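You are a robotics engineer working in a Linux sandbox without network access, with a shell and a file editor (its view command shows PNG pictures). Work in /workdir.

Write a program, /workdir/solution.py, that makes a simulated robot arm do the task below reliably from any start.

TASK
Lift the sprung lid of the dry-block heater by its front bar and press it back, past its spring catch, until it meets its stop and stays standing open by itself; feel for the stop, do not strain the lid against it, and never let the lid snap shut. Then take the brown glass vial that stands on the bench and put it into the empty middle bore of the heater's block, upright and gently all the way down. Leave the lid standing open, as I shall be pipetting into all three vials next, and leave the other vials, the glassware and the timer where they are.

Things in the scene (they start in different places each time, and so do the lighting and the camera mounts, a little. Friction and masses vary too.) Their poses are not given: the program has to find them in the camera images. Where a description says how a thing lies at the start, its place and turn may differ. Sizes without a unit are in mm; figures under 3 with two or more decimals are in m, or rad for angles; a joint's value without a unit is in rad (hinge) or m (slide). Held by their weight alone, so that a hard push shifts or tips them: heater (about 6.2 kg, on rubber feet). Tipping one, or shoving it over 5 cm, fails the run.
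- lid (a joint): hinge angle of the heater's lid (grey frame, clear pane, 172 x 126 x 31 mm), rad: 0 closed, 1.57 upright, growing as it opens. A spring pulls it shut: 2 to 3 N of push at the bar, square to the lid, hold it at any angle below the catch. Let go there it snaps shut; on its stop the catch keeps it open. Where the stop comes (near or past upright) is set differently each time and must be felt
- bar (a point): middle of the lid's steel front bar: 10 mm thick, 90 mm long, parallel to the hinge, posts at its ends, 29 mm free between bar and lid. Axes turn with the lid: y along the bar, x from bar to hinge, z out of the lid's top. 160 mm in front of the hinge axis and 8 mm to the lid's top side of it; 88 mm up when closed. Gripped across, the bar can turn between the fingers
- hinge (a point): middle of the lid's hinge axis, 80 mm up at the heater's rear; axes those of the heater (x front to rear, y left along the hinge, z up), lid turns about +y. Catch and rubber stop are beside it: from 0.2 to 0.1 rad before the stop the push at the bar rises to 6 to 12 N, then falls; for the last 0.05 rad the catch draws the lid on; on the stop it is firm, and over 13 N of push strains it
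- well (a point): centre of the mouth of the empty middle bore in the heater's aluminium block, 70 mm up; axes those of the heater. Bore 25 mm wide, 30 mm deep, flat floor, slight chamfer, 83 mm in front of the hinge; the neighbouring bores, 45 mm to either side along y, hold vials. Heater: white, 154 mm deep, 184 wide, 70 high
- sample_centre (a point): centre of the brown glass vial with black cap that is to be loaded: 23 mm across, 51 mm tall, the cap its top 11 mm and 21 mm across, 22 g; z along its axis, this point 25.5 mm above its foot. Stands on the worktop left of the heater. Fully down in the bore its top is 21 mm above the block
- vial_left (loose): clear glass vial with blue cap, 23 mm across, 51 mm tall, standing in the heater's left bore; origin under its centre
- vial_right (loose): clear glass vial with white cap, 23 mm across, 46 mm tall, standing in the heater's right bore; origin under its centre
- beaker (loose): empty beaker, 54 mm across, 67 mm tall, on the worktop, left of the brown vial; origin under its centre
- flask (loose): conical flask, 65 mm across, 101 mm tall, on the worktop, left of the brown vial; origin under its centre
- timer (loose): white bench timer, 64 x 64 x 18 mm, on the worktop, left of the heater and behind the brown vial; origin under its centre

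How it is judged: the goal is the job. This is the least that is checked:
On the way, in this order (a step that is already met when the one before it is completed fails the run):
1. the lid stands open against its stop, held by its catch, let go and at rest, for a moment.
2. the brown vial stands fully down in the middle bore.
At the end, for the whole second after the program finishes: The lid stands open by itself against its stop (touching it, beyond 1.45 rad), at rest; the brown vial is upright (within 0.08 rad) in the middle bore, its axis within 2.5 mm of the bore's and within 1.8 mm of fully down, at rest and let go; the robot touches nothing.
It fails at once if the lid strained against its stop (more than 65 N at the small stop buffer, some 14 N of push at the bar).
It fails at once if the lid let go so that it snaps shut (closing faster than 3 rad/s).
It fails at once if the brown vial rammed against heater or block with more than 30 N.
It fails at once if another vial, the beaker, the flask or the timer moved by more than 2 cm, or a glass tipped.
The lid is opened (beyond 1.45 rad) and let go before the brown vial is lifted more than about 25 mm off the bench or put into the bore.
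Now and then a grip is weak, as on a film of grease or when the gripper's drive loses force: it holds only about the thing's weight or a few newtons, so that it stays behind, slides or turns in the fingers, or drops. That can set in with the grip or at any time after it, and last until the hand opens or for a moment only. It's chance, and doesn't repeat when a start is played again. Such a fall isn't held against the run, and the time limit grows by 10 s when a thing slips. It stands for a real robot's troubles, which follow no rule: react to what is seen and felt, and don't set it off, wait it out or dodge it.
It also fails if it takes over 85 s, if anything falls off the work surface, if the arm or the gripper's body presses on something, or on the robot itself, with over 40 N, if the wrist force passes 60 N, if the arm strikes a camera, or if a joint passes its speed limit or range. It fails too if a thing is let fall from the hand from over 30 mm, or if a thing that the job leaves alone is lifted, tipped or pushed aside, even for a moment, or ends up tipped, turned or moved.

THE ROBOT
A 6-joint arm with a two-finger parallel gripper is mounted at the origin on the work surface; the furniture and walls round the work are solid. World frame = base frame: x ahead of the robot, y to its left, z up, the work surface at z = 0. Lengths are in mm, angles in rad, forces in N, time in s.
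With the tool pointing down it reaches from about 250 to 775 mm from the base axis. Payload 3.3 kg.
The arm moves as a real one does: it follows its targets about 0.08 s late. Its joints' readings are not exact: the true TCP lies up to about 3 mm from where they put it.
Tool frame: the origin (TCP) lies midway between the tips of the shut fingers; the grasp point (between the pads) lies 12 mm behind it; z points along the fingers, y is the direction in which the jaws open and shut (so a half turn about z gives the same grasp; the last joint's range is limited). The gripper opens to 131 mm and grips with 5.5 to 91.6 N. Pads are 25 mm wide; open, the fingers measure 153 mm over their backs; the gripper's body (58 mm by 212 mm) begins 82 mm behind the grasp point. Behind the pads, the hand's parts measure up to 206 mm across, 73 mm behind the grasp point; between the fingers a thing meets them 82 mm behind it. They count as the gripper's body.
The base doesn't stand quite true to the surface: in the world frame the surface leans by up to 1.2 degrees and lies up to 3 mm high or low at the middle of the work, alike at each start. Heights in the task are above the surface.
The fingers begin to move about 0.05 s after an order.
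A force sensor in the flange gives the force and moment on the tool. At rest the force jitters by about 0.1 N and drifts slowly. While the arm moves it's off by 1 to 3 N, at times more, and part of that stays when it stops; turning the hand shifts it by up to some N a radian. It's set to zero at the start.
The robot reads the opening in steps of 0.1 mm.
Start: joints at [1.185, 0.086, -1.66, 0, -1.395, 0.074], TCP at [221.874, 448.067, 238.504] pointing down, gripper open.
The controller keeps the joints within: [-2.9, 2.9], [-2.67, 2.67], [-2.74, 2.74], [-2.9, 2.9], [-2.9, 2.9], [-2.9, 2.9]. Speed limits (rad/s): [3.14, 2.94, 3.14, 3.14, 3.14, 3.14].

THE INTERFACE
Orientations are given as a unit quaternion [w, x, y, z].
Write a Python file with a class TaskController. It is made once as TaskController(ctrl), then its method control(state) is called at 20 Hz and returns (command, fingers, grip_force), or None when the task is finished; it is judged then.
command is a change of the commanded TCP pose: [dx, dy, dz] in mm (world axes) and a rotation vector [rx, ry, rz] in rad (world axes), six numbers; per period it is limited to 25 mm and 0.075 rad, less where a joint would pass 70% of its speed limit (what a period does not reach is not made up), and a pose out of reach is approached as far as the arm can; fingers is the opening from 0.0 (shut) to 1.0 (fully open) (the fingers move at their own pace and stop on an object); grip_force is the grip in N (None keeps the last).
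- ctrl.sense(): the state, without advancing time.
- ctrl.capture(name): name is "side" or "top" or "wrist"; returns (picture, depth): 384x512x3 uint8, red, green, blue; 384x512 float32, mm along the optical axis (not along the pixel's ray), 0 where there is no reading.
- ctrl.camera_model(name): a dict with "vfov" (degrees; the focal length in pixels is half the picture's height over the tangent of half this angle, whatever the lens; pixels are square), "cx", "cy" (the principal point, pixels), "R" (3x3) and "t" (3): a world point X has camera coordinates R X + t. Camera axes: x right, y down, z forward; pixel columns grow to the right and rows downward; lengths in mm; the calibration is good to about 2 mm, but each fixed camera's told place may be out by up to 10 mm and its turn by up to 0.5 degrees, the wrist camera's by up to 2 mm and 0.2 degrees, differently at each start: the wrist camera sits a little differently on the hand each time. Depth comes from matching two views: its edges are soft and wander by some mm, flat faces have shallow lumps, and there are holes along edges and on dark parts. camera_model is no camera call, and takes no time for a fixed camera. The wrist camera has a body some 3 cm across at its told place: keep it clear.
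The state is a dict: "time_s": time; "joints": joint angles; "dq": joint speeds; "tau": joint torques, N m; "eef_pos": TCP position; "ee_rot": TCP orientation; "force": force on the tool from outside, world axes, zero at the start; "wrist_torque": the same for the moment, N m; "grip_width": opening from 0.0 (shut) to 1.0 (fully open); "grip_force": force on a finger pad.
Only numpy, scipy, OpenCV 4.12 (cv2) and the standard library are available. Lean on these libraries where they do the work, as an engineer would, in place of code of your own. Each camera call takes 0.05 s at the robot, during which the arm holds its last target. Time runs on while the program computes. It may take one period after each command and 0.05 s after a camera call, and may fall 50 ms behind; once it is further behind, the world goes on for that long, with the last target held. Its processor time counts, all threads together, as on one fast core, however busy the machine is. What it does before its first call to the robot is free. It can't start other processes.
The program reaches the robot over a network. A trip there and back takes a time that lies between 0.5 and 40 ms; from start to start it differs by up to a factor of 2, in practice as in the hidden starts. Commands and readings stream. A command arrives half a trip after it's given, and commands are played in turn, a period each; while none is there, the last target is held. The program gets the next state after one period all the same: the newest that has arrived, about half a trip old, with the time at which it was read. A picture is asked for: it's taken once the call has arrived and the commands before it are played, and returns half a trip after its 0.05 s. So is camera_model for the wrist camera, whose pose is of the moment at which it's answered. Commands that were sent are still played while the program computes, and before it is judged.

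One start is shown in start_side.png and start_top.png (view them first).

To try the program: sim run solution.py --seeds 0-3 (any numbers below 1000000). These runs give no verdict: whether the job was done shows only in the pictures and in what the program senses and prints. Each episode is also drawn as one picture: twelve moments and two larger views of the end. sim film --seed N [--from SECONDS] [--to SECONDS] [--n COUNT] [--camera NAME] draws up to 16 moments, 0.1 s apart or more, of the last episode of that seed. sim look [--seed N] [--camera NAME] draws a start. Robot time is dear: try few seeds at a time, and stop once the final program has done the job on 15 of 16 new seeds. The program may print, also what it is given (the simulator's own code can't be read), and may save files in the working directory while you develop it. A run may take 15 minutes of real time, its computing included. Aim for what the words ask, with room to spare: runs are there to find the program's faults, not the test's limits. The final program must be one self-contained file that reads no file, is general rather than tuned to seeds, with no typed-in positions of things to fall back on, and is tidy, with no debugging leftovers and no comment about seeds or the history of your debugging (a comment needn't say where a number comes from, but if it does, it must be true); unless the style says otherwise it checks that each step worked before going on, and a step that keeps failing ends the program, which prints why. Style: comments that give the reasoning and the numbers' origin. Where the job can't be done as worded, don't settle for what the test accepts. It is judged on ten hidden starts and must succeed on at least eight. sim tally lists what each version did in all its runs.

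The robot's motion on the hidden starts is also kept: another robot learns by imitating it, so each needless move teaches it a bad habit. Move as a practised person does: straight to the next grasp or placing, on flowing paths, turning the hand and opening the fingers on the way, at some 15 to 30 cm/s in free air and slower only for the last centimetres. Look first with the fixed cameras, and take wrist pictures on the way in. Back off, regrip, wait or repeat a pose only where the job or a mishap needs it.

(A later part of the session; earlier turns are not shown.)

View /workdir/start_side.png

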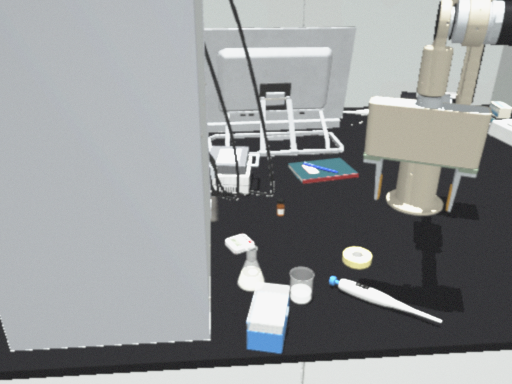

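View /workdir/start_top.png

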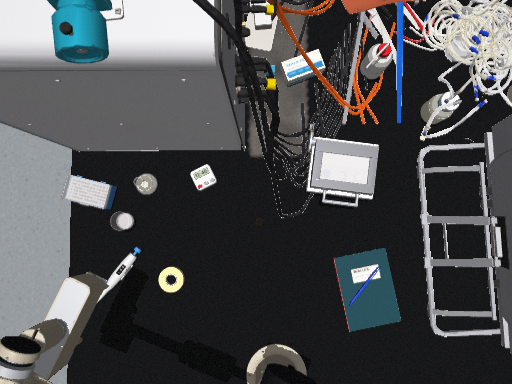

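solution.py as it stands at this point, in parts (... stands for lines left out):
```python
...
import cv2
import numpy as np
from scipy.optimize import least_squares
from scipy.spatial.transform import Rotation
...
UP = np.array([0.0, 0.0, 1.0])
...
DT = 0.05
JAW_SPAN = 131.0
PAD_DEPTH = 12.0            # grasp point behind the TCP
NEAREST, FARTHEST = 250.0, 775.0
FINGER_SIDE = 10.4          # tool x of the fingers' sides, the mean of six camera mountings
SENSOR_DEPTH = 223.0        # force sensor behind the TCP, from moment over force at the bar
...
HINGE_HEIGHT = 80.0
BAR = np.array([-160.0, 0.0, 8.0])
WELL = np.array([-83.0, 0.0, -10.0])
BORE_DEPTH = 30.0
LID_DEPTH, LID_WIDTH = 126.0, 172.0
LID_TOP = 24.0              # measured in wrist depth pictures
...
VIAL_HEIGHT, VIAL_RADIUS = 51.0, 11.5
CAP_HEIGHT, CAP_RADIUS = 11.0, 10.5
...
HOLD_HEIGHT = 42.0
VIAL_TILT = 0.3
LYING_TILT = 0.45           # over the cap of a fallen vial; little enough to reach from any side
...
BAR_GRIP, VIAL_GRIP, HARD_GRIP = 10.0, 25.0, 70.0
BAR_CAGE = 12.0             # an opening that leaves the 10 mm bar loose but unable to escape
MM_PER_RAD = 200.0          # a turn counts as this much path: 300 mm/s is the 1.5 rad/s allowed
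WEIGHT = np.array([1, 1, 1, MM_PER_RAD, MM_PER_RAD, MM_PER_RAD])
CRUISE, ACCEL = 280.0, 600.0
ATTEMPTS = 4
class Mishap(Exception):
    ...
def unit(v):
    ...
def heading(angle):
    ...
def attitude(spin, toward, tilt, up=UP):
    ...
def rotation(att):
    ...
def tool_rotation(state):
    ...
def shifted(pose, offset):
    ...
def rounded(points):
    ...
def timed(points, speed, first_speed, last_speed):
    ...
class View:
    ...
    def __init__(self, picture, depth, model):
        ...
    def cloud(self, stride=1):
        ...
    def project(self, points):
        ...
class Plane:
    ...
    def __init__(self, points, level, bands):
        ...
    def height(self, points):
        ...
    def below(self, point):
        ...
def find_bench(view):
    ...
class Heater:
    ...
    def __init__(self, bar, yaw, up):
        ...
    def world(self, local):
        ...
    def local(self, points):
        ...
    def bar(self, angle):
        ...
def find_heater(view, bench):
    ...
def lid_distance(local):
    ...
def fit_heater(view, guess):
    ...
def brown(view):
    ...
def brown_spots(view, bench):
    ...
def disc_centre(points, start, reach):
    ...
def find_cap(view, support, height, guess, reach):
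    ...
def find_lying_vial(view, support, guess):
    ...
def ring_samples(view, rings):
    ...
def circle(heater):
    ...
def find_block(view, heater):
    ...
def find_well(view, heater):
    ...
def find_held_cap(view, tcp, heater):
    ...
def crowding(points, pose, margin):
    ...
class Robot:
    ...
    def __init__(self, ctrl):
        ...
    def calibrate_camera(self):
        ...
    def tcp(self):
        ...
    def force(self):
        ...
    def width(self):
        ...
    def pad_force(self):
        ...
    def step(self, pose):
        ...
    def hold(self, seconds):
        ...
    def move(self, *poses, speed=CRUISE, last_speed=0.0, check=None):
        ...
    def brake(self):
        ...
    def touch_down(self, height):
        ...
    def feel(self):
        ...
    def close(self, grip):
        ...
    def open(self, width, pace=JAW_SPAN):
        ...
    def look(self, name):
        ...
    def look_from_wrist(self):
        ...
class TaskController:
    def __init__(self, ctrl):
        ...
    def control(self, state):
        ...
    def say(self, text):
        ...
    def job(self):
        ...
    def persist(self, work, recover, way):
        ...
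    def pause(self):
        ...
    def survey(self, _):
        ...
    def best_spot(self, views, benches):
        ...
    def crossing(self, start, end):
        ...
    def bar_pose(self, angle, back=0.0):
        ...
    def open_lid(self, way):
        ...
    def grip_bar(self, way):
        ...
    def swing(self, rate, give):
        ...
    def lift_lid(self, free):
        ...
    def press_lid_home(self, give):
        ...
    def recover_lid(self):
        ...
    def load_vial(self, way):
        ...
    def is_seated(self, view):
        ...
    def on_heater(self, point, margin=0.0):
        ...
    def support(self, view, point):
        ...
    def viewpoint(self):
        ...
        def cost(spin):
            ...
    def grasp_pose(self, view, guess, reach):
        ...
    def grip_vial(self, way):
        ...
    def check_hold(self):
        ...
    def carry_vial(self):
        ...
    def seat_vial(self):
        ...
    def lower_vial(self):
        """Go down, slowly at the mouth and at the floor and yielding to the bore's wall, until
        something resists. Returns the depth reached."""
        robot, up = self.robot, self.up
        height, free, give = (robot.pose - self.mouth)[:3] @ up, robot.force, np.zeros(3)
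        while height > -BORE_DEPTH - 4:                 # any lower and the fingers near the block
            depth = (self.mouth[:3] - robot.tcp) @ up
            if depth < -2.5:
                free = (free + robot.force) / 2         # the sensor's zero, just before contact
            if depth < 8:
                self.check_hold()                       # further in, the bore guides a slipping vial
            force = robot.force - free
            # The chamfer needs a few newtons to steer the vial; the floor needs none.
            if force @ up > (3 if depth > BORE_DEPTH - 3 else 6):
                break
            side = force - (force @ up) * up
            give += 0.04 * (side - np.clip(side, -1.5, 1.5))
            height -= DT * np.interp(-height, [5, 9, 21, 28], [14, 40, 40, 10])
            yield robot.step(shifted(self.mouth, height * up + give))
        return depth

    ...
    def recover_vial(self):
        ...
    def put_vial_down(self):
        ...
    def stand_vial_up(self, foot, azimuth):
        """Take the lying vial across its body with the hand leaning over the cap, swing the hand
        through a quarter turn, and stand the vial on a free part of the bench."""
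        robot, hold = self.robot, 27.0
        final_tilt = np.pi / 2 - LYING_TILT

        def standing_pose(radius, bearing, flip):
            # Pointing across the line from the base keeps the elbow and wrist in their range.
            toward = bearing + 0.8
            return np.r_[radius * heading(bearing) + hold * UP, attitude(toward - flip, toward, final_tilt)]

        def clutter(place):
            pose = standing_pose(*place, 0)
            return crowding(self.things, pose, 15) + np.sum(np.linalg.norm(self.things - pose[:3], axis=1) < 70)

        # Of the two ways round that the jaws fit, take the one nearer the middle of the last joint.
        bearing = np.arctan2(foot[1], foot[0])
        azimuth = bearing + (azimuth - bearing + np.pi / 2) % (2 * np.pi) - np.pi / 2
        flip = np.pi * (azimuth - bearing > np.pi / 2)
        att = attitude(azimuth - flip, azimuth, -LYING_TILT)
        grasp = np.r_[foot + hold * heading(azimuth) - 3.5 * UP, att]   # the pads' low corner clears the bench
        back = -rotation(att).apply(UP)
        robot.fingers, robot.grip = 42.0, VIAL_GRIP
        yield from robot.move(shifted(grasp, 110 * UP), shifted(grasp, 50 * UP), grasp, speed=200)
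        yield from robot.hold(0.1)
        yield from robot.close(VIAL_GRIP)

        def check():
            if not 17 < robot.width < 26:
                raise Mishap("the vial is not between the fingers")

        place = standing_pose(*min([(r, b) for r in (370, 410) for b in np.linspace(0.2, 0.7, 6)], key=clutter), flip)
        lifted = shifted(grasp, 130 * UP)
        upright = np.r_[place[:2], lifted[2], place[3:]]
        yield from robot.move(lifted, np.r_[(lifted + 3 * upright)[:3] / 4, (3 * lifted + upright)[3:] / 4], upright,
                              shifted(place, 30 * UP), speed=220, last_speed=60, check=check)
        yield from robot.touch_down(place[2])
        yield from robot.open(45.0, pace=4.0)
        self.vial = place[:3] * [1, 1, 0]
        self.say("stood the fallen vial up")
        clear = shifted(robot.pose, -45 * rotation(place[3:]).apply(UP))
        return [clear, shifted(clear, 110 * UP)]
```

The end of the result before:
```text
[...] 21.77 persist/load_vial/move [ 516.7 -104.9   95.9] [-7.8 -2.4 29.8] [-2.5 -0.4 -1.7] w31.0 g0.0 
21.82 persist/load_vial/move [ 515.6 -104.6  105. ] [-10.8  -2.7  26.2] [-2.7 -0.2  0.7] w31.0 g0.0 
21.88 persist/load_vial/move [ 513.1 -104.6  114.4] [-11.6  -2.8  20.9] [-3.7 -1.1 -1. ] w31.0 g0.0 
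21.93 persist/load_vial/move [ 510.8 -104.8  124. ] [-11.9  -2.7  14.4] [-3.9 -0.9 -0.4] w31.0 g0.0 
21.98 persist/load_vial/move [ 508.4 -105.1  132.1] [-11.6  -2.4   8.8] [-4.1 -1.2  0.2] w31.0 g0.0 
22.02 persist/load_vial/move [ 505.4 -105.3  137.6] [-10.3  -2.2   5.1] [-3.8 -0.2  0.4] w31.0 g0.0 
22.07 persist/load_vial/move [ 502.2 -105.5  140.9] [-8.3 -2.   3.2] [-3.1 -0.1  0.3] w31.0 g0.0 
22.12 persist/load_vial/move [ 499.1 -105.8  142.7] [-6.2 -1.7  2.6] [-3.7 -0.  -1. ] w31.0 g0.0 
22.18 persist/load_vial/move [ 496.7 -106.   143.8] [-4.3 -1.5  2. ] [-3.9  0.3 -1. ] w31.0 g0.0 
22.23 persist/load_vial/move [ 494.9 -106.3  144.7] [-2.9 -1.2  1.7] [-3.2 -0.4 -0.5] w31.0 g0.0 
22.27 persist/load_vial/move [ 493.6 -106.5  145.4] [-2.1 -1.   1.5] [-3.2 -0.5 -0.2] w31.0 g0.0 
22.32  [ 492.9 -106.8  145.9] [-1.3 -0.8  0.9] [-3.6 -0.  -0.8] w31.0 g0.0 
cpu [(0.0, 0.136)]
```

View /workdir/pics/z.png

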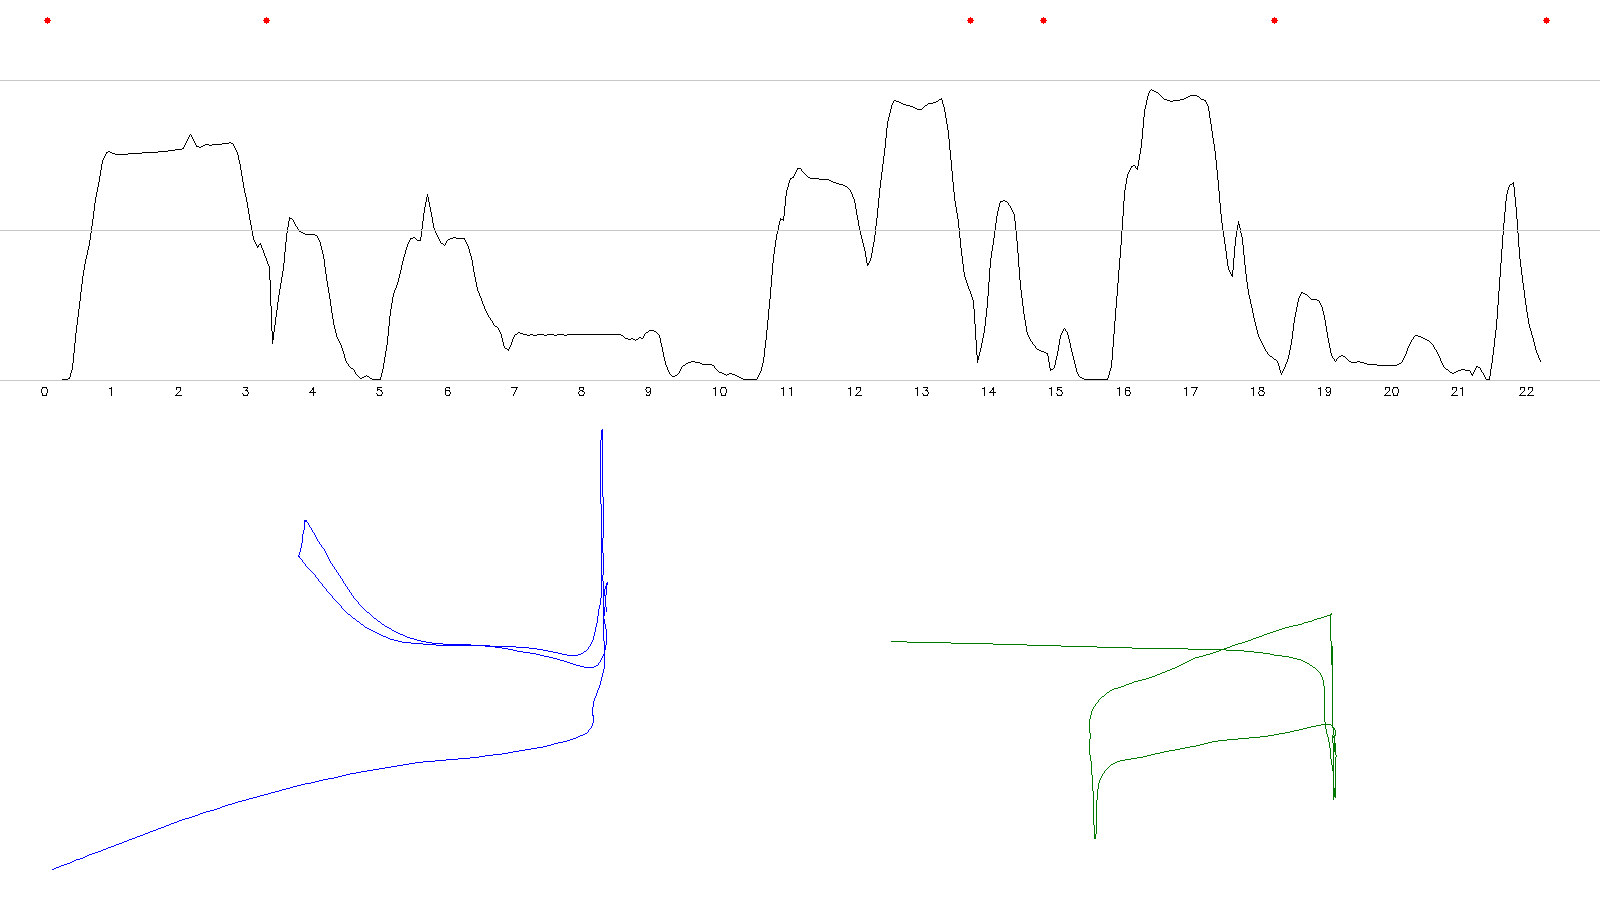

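```bash
cd /workdir; cat > ik.py <<'E'
from solution import *
import solution,sys
np.set_printoptions(suppress=True,precision=2,linewidth=200)
def rz(a): c,s=np.cos(a),np.sin(a);return np.array([[c,-s,0],[s,c,0],[0,0,1]])
def ry(a): c,s=np.cos(a),np.sin(a);return np.array([[c,0,s],[0,1,0],[-s,0,c]])
def fk(q):
    r=rz(q[0]);p=r@[0,13.48,278.99];r=r@ry(q[1]);p=p+r@[0,0,391.76];r=r@ry(-q[2]);p=p+r@[0,0,472.2]
    r=r@rz(q[3])@ry(-q[4]);w=p;p=p+r@[0,-50.44,348.3];return p,r@rz(q[5]+np.pi),w
def ik(q,pose):
    R=rotation(pose[3:]).as_matrix()
    def e(q): p,r,_=fk(q);return np.r_[p-pose[:3],200*Rotation.from_matrix(r@R.T).as_rotvec()]
    for _ in range(4):
        f=e(q);J=np.array([(e(q+d*1e-5)-f)/1e-5 for d in np.eye(6)]).T;q=q-np.linalg.solve(J.T@J+1e-2*np.eye(6),J.T@f)
    return q
class Fake(Robot):
    def __init__(s):
        s.q=np.array([1.185,.086,-1.66,0,-1.395,.074]);s.pose=np.r_[fk(s.q)[0],1.111,0,0];s.stride=np.zeros(6);s.Q=[];s.fingers=0
    force=np.zeros(3);width=22.
    tcp=property(lambda s:s.pose[:3])
    def step(s,p): s.stride,s.pose=p-s.pose,np.array(p);s.q=ik(s.q,p);s.Q.append(s.q)
    def open(s,*a,**k): yield from ()
    def close(s,*a): yield from ()
for foot in([420,150],[560,100],[380,-60],[430,-230]):
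  for az in np.arange(0,6.28,.785):
    c=TaskController.__new__(TaskController);r=c.robot=Fake();c.say=lambda t:0;c.things=np.zeros((1,3));c.lane=420
    c.heater=Heater(np.array([450,-150,88.]),-.3,UP);c.vial=np.r_[foot,0.]
    list(r.move(c.viewpoint()));r.Q=[]
    g=c.stand_vial_up(np.r_[foot,11.5],az)
    try:
        while 1: next(g)
    except StopIteration as e: way=e.value
    list(r.move(*way,c.viewpoint()));Q=np.array(r.Q)
    print(foot,round(az,1),'max|q|',abs(Q).max(0),'q5',Q[:,4].max().round(2),'v',abs(np.diff(Q,axis=0)).max(0)*20,'wz',min(fk(q)[2][2] for q in Q).round(),len(Q)/20,Q[-1][3:])
E
python3 ik.py
```

```text
[420, 150] 0.0 max|q| [0.88 0.75 2.53 1.24 1.55 2.8 ] q5 -0.95 v [1.77 1.47 0.86 1.81 0.72 3.54] wz 187.0 9.0 [-0.27 -1.07  1.04]
[420, 150] 0.8 max|q| [0.88 0.75 2.53 1.24 1.52 2.8 ] q5 -0.95 v [1.77 1.47 0.88 1.81 0.7  3.54] wz 187.0 9.35 [-0.27 -1.07  1.04]
[420, 150] 1.6 max|q| [0.88 0.75 2.53 1.24 1.37 2.8 ] q5 -0.9 v [1.77 1.52 0.78 1.81 0.77 3.54] wz 187.0 10.0 [-0.27 -1.07  1.04]
[420, 150] 2.4 max|q| [0.88 0.75 2.53 1.24 1.37 2.07] q5 -0.77 v [1.43 1.33 0.54 1.79 0.75 1.48] wz 187.0 9.05 [-0.27 -1.07  1.04]
[420, 150] 3.1 max|q| [0.88 0.75 2.56 1.24 1.37 1.28] q5 -0.4 v [1.43 1.24 0.51 1.46 0.77 0.8 ] wz 187.0 9.25 [-0.27 -1.07  1.04]
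[420, 150] 3.9 max|q| [0.88 0.75 2.53 1.24 1.37 1.15] q5 -0.49 v [1.43 1.24 0.23 1.46 0.6  1.86] wz 187.0 10.6 [-0.27 -1.07  1.04]
[420, 150] 4.7 max|q| [0.88 0.75 2.53 1.24 1.37 1.95] q5 -0.92 v [1.43 1.24 0.23 1.46 0.57 1.56] wz 187.0 12.15 [-0.27 -1.07  1.04]
[420, 150] 5.5 max|q| [0.88 0.75 2.53 1.24 1.4  2.8 ] q5 -0.95 v [1.77 1.47 0.62 1.81 0.7  3.54] wz 187.0 9.3 [-0.27 -1.07  1.04]
[560, 100] 0.0 max|q| [0.88 0.93 2.53 1.24 1.73 2.8 ] q5 -0.9 v [1.77 1.47 1.17 1.81 0.99 3.54] wz 187.0 9.25 [-0.27 -1.07  1.04]
[560, 100] 0.8 max|q| [0.88 0.87 2.53 1.24 1.63 2.8 ] q5 -0.9 v [1.77 1.47 0.97 1.81 0.7  3.54] wz 187.0 9.55 [-0.27 -1.07  1.04]
[560, 100] 1.6 max|q| [0.88 0.75 2.53 1.24 1.37 2.8 ] q5 -0.88 v [1.77 1.47 0.81 1.81 0.78 3.54] wz 187.0 10.2 [-0.27 -1.07  1.04]
[560, 100] 2.4 max|q| [0.88 0.75 2.53 1.24 1.37 1.81] q5 -0.73 v [1.43 1.27 0.6  1.65 0.76 1.44] wz 187.0 9.2 [-0.27 -1.07  1.04]
[560, 100] 3.1 max|q| [0.88 0.75 2.53 1.24 1.37 1.06] q5 -0.32 v [1.43 1.24 0.44 1.46 0.83 0.8 ] wz 187.0 9.4 [-0.27 -1.07  1.04]
[560, 100] 3.9 max|q| [0.88 0.75 2.53 1.24 1.37 1.23] q5 -0.59 v [1.43 1.24 0.38 1.46 0.57 1.66] wz 187.0 10.75 [-0.27 -1.07  1.04]
[560, 100] 4.7 max|q| [0.88 0.75 2.53 1.24 1.37 1.94] q5 -0.9 v [1.43 1.24 0.47 1.46 0.57 1.48] wz 187.0 12.3 [-0.27 -1.07  1.04]
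[560, 100] 5.5 max|q| [0.88 0.78 2.53 1.24 1.54 2.8 ] q5 -0.9 v [1.77 1.47 0.84 1.81 0.77 3.54] wz 187.0 9.55 [-0.27 -1.07  1.04]
[380, -60] 0.0 max|q| [0.88 0.75 2.53 1.24 1.52 2.8 ] q5 -0.95 v [1.77 1.47 0.86 1.81 0.7  3.54] wz 187.0 9.05 [-0.27 -1.07  1.04]
[380, -60] 0.8 max|q| [0.88 0.75 2.53 1.24 1.4  2.8 ] q5 -0.95 v [1.77 1.47 0.52 1.81 0.7  3.54] wz 187.0 9.3 [-0.27 -1.07  1.04]
[380, -60] 1.6 max|q| [0.88 0.75 2.53 1.24 1.37 2.31] q5 -0.95 v [1.43 1.45 0.32 1.61 0.64 1.63] wz 187.0 9.7 [-0.27 -1.07  1.04]
[380, -60] 2.4 max|q| [0.88 0.75 2.62 1.24 1.37 1.73] q5 -0.62 v [1.43 1.29 0.26 1.52 0.67 1.8 ] wz 187.0 9.05 [-0.27 -1.07  1.04]
[380, -60] 3.1 max|q| [0.88 0.75 2.67 1.24 1.37 1.06] q5 -0.38 v [1.43 1.24 0.31 1.46 0.85 1.46] wz 187.0 9.3 [-0.27 -1.07  1.04]
[380, -60] 3.9 max|q| [0.88 0.75 2.53 1.24 1.37 1.78] q5 -0.8 v [1.43 1.24 0.23 1.46 0.57 1.8 ] wz 187.0 10.7 [-0.27 -1.07  1.04]
[380, -60] 4.7 max|q| [0.88 0.75 2.53 1.24 1.37 2.8 ] q5 -0.95 v [1.77 1.47 0.34 1.81 0.7  3.54] wz 187.0 10.45 [-0.27 -1.07  1.04]
[380, -60] 5.5 max|q| [0.88 0.75 2.53 1.24 1.48 2.8 ] q5 -0.95 v [1.77 1.47 0.77 1.81 0.7  3.54] wz 187.0 9.4 [-0.27 -1.07  1.04]
[430, -230] 0.0 max|q| [0.88 0.75 2.53 1.24 1.56 2.8 ] q5 -0.88 v [1.77 1.47 0.92 1.81 0.82 3.54] wz 187.0 9.5 [-0.27 -1.07  1.04]
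[430, -230] 0.8 max|q| [0.88 0.75 2.53 1.24 1.37 2.8 ] q5 -0.88 v [1.77 1.47 0.45 1.81 0.7  3.54] wz 187.0 9.8 [-0.27 -1.07  1.04]
[430, -230] 1.6 max|q| [0.88 0.75 2.53 1.24 1.37 1.99] q5 -0.8 v [1.43 1.35 0.24 1.46 0.57 1.6 ] wz 187.0 10.15 [-0.27 -1.07  1.04]
[430, -230] 2.4 max|q| [0.88 0.75 2.53 1.24 1.37 1.15] q5 -0.36 v [1.43 1.24 0.31 1.46 0.66 1.87] wz 187.0 9.45 [-0.27 -1.07  1.04]
[430, -230] 3.1 max|q| [0.88 0.75 2.53 1.24 1.37 1.12] q5 -0.51 v [1.43 1.24 0.23 1.46 0.57 1.71] wz 187.0 9.7 [-0.27 -1.07  1.04]
[430, -230] 3.9 max|q| [0.88 0.75 2.53 1.24 1.37 1.94] q5 -0.88 v [1.43 1.24 0.34 1.46 0.57 1.51] wz 187.0 11.1 [-0.27 -1.07  1.04]
[430, -230] 4.7 max|q| [0.88 0.75 2.53 1.24 1.44 2.8 ] q5 -0.88 v [1.77 1.47 0.45 1.81 0.7  3.54] wz 187.0 10.85 [-0.27 -1.07  1.04]
[430, -230] 5.5 max|q| [0.88 0.75 2.53 1.24 1.6  2.8 ] q5 -0.88 v [1.77 1.47 0.92 1.81 0.8  3.54] wz 187.0 9.9 [-0.27 -1.07  1.04]
```

```bash
cd /workdir; python3 - <<'E'
s=open('solution.py').read()
s=s.replace("toward = bearing + 0.8","toward = bearing + 0.6").replace("for r in (370, 410) for b in np.linspace(0.2, 0.7, 6)","for r in (420, 460) for b in np.linspace(0.2, 0.7, 6)")
s=s.replace('''        # Of the two ways round that the jaws fit, take the one nearer the middle of the last joint.
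        bearing = np.arctan2(foot[1], foot[0])
        azimuth = bearing + (azimuth - bearing + np.pi / 2) % (2 * np.pi) - np.pi / 2
        flip = np.pi * (azimuth - bearing > np.pi / 2)
''','''        # The jaws fit two ways round. With the camera on the foot's side the last joint ends in
        # mid-range, but cannot start there if the cap points away from the base.
        bearing = np.arctan2(foot[1], foot[0])
        azimuth = bearing + (azimuth - bearing + 1.0) % (2 * np.pi) - 1.0
        flip = np.pi * (azimuth - bearing > 1.0)
''')
s=s.replace("shifted(place, 30 * UP), speed=220","shifted(place, 30 * UP), speed=170")
s=s.replace('''        return [clear, shifted(clear, 110 * UP)]''','''        yield from robot.move(clear, shifted(clear, 110 * UP), self.viewpoint(), speed=170)
        return []''')
s=s.replace("np.interp(-height, [5, 9, 21, 28], [14, 40, 40, 10])","np.interp(-height, [5, 9, 21, 28, 30], [14, 40, 40, 12, 7])")
open('solution.py','w').write(s)
E
sed -i 's/list(r.move(\*way,c.viewpoint()));//; s/for foot in.*/for foot in([420,150],[380,-60]):/;s/np.arange(0,6.28,.785)/np.arange(0,6.28,.52)/' ik.py; python3 ik.py
```

```text
[420, 150] 0.0 max|q| [0.8  0.65 2.56 1.52 1.55 2.82] q5 -0.77 v [1.07 1.18 0.86 1.38 0.72 2.4 ] wz 186.0 9.9 [-0.27 -0.99  0.99]
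[420, 150] 0.5 max|q| [0.8  0.65 2.56 1.52 1.55 2.82] q5 -0.77 v [1.07 1.18 0.72 1.38 0.69 2.4 ] wz 186.0 10.05 [-0.27 -0.99  0.99]
[420, 150] 1.0 max|q| [0.8  0.65 2.56 1.52 1.47 2.82] q5 -0.77 v [1.07 1.21 0.68 1.57 0.69 2.4 ] wz 186.0 10.5 [-0.27 -0.99  0.99]
[420, 150] 1.6 max|q| [0.8  0.65 2.56 1.52 1.32 2.51] q5 -0.71 v [1.11 1.24 0.59 1.75 0.74 1.78] wz 186.0 11.35 [-0.27 -0.99  0.99]
[420, 150] 2.1 max|q| [0.81 0.65 2.56 1.52 1.22 2.23] q5 -0.63 v [1.03 1.14 0.45 1.72 0.69 1.48] wz 186.0 11.0 [-0.27 -0.99  0.99]
[420, 150] 2.6 max|q| [0.82 0.65 2.56 1.52 1.22 1.91] q5 -0.58 v [0.82 1.   0.29 1.46 0.56 1.46] wz 186.0 10.8 [-0.27 -0.99  0.99]
[420, 150] 3.1 max|q| [0.8  0.65 2.56 1.52 1.22 1.32] q5 -0.41 v [0.7  0.93 0.53 0.99 0.79 0.73] wz 186.0 11.15 [-0.27 -0.99  0.99]
[420, 150] 3.6 max|q| [0.8  0.65 2.56 1.52 1.22 1.15] q5 -0.33 v [0.7  0.93 0.23 0.91 0.66 1.66] wz 186.0 12.2 [-0.27 -0.99  0.99]
[420, 150] 4.2 max|q| [0.8  0.65 2.56 1.52 1.22 1.43] q5 -0.63 v [0.7  0.93 0.2  0.91 0.48 1.76] wz 186.0 13.3 [-0.27 -0.99  0.99]
[420, 150] 4.7 max|q| [0.8  0.65 2.56 1.52 1.22 1.92] q5 -0.77 v [0.7  0.93 0.2  0.91 0.41 1.57] wz 186.0 14.45 [-0.27 -0.99  0.99]
[420, 150] 5.2 max|q| [0.8  0.65 2.56 1.52 1.31 2.26] q5 -0.77 v [0.7  0.93 0.2  0.91 0.38 1.48] wz 186.0 15.65 [-0.27 -0.99  0.99]
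[420, 150] 5.7 max|q| [0.8  0.65 2.56 1.52 1.45 2.82] q5 -0.77 v [1.07 1.18 0.74 1.38 0.65 2.4 ] wz 186.0 10.1 [-0.27 -0.99  0.99]
[420, 150] 6.2 max|q| [0.8  0.65 2.56 1.52 1.54 2.82] q5 -0.77 v [1.07 1.18 0.86 1.38 0.73 2.4 ] wz 186.0 9.9 [-0.27 -0.99  0.99]
[380, -60] 0.0 max|q| [0.8  0.65 2.56 1.52 1.51 2.82] q5 -0.77 v [1.07 1.18 0.86 1.38 0.65 2.4 ] wz 186.0 10.05 [-0.27 -0.99  0.99]
[380, -60] 0.5 max|q| [0.8  0.65 2.56 1.52 1.45 2.82] q5 -0.77 v [1.07 1.18 0.6  1.38 0.57 2.4 ] wz 186.0 10.2 [-0.27 -0.99  0.99]
[380, -60] 1.0 max|q| [0.8  0.65 2.56 1.52 1.34 2.57] q5 -0.77 v [0.9  1.19 0.41 1.45 0.57 1.71] wz 186.0 11.9 [-0.27 -0.99  0.99]
[380, -60] 1.6 max|q| [0.8  0.65 2.56 1.52 1.22 2.31] q5 -0.76 v [0.94 1.19 0.29 1.54 0.61 1.48] wz 186.0 11.45 [-0.27 -0.99  0.99]
[380, -60] 2.1 max|q| [0.8  0.65 2.56 1.52 1.22 1.99] q5 -0.69 v [0.86 1.11 0.2  1.48 0.57 1.65] wz 186.0 11.1 [-0.27 -0.99  0.99]
[380, -60] 2.6 max|q| [0.8  0.65 2.7  1.52 1.22 1.38] q5 -0.5 v [0.7  0.98 0.38 1.16 0.69 1.76] wz 186.0 10.9 [-0.27 -0.99  0.99]
[380, -60] 3.1 max|q| [0.8  0.66 2.68 1.52 1.22 1.14] q5 -0.38 v [0.7  0.93 0.34 0.91 0.77 1.42] wz 186.0 11.3 [-0.27 -0.99  0.99]
[380, -60] 3.6 max|q| [0.8  0.65 2.56 1.52 1.22 1.45] q5 -0.65 v [0.7  0.93 0.2  0.91 0.55 1.88] wz 186.0 12.35 [-0.27 -0.99  0.99]
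[380, -60] 4.2 max|q| [0.8  0.65 2.56 1.52 1.22 1.97] q5 -0.77 v [0.7  0.93 0.2  0.91 0.46 1.74] wz 186.0 13.5 [-0.27 -0.99  0.99]
[380, -60] 4.7 max|q| [0.8  0.65 2.56 1.52 1.3  2.3 ] q5 -0.77 v [0.7  0.93 0.25 0.91 0.42 1.59] wz 186.0 14.65 [-0.27 -0.99  0.99]
[380, -60] 5.2 max|q| [0.8  0.65 2.56 1.52 1.43 2.82] q5 -0.77 v [1.07 1.18 0.58 1.38 0.57 2.4 ] wz 186.0 10.85 [-0.27 -0.99  0.99]
[380, -60] 5.7 max|q| [0.8  0.65 2.56 1.52 1.5  2.82] q5 -0.77 v [1.07 1.18 0.86 1.38 0.66 2.4 ] wz 186.0 10.3 [-0.27 -0.99  0.99]
[380, -60] 6.2 max|q| [0.8  0.65 2.56 1.52 1.52 2.82] q5 -0.77 v [1.07 1.18 0.87 1.38 0.66 2.4 ] wz 186.0 10.05 [-0.27 -0.99  0.99]
```

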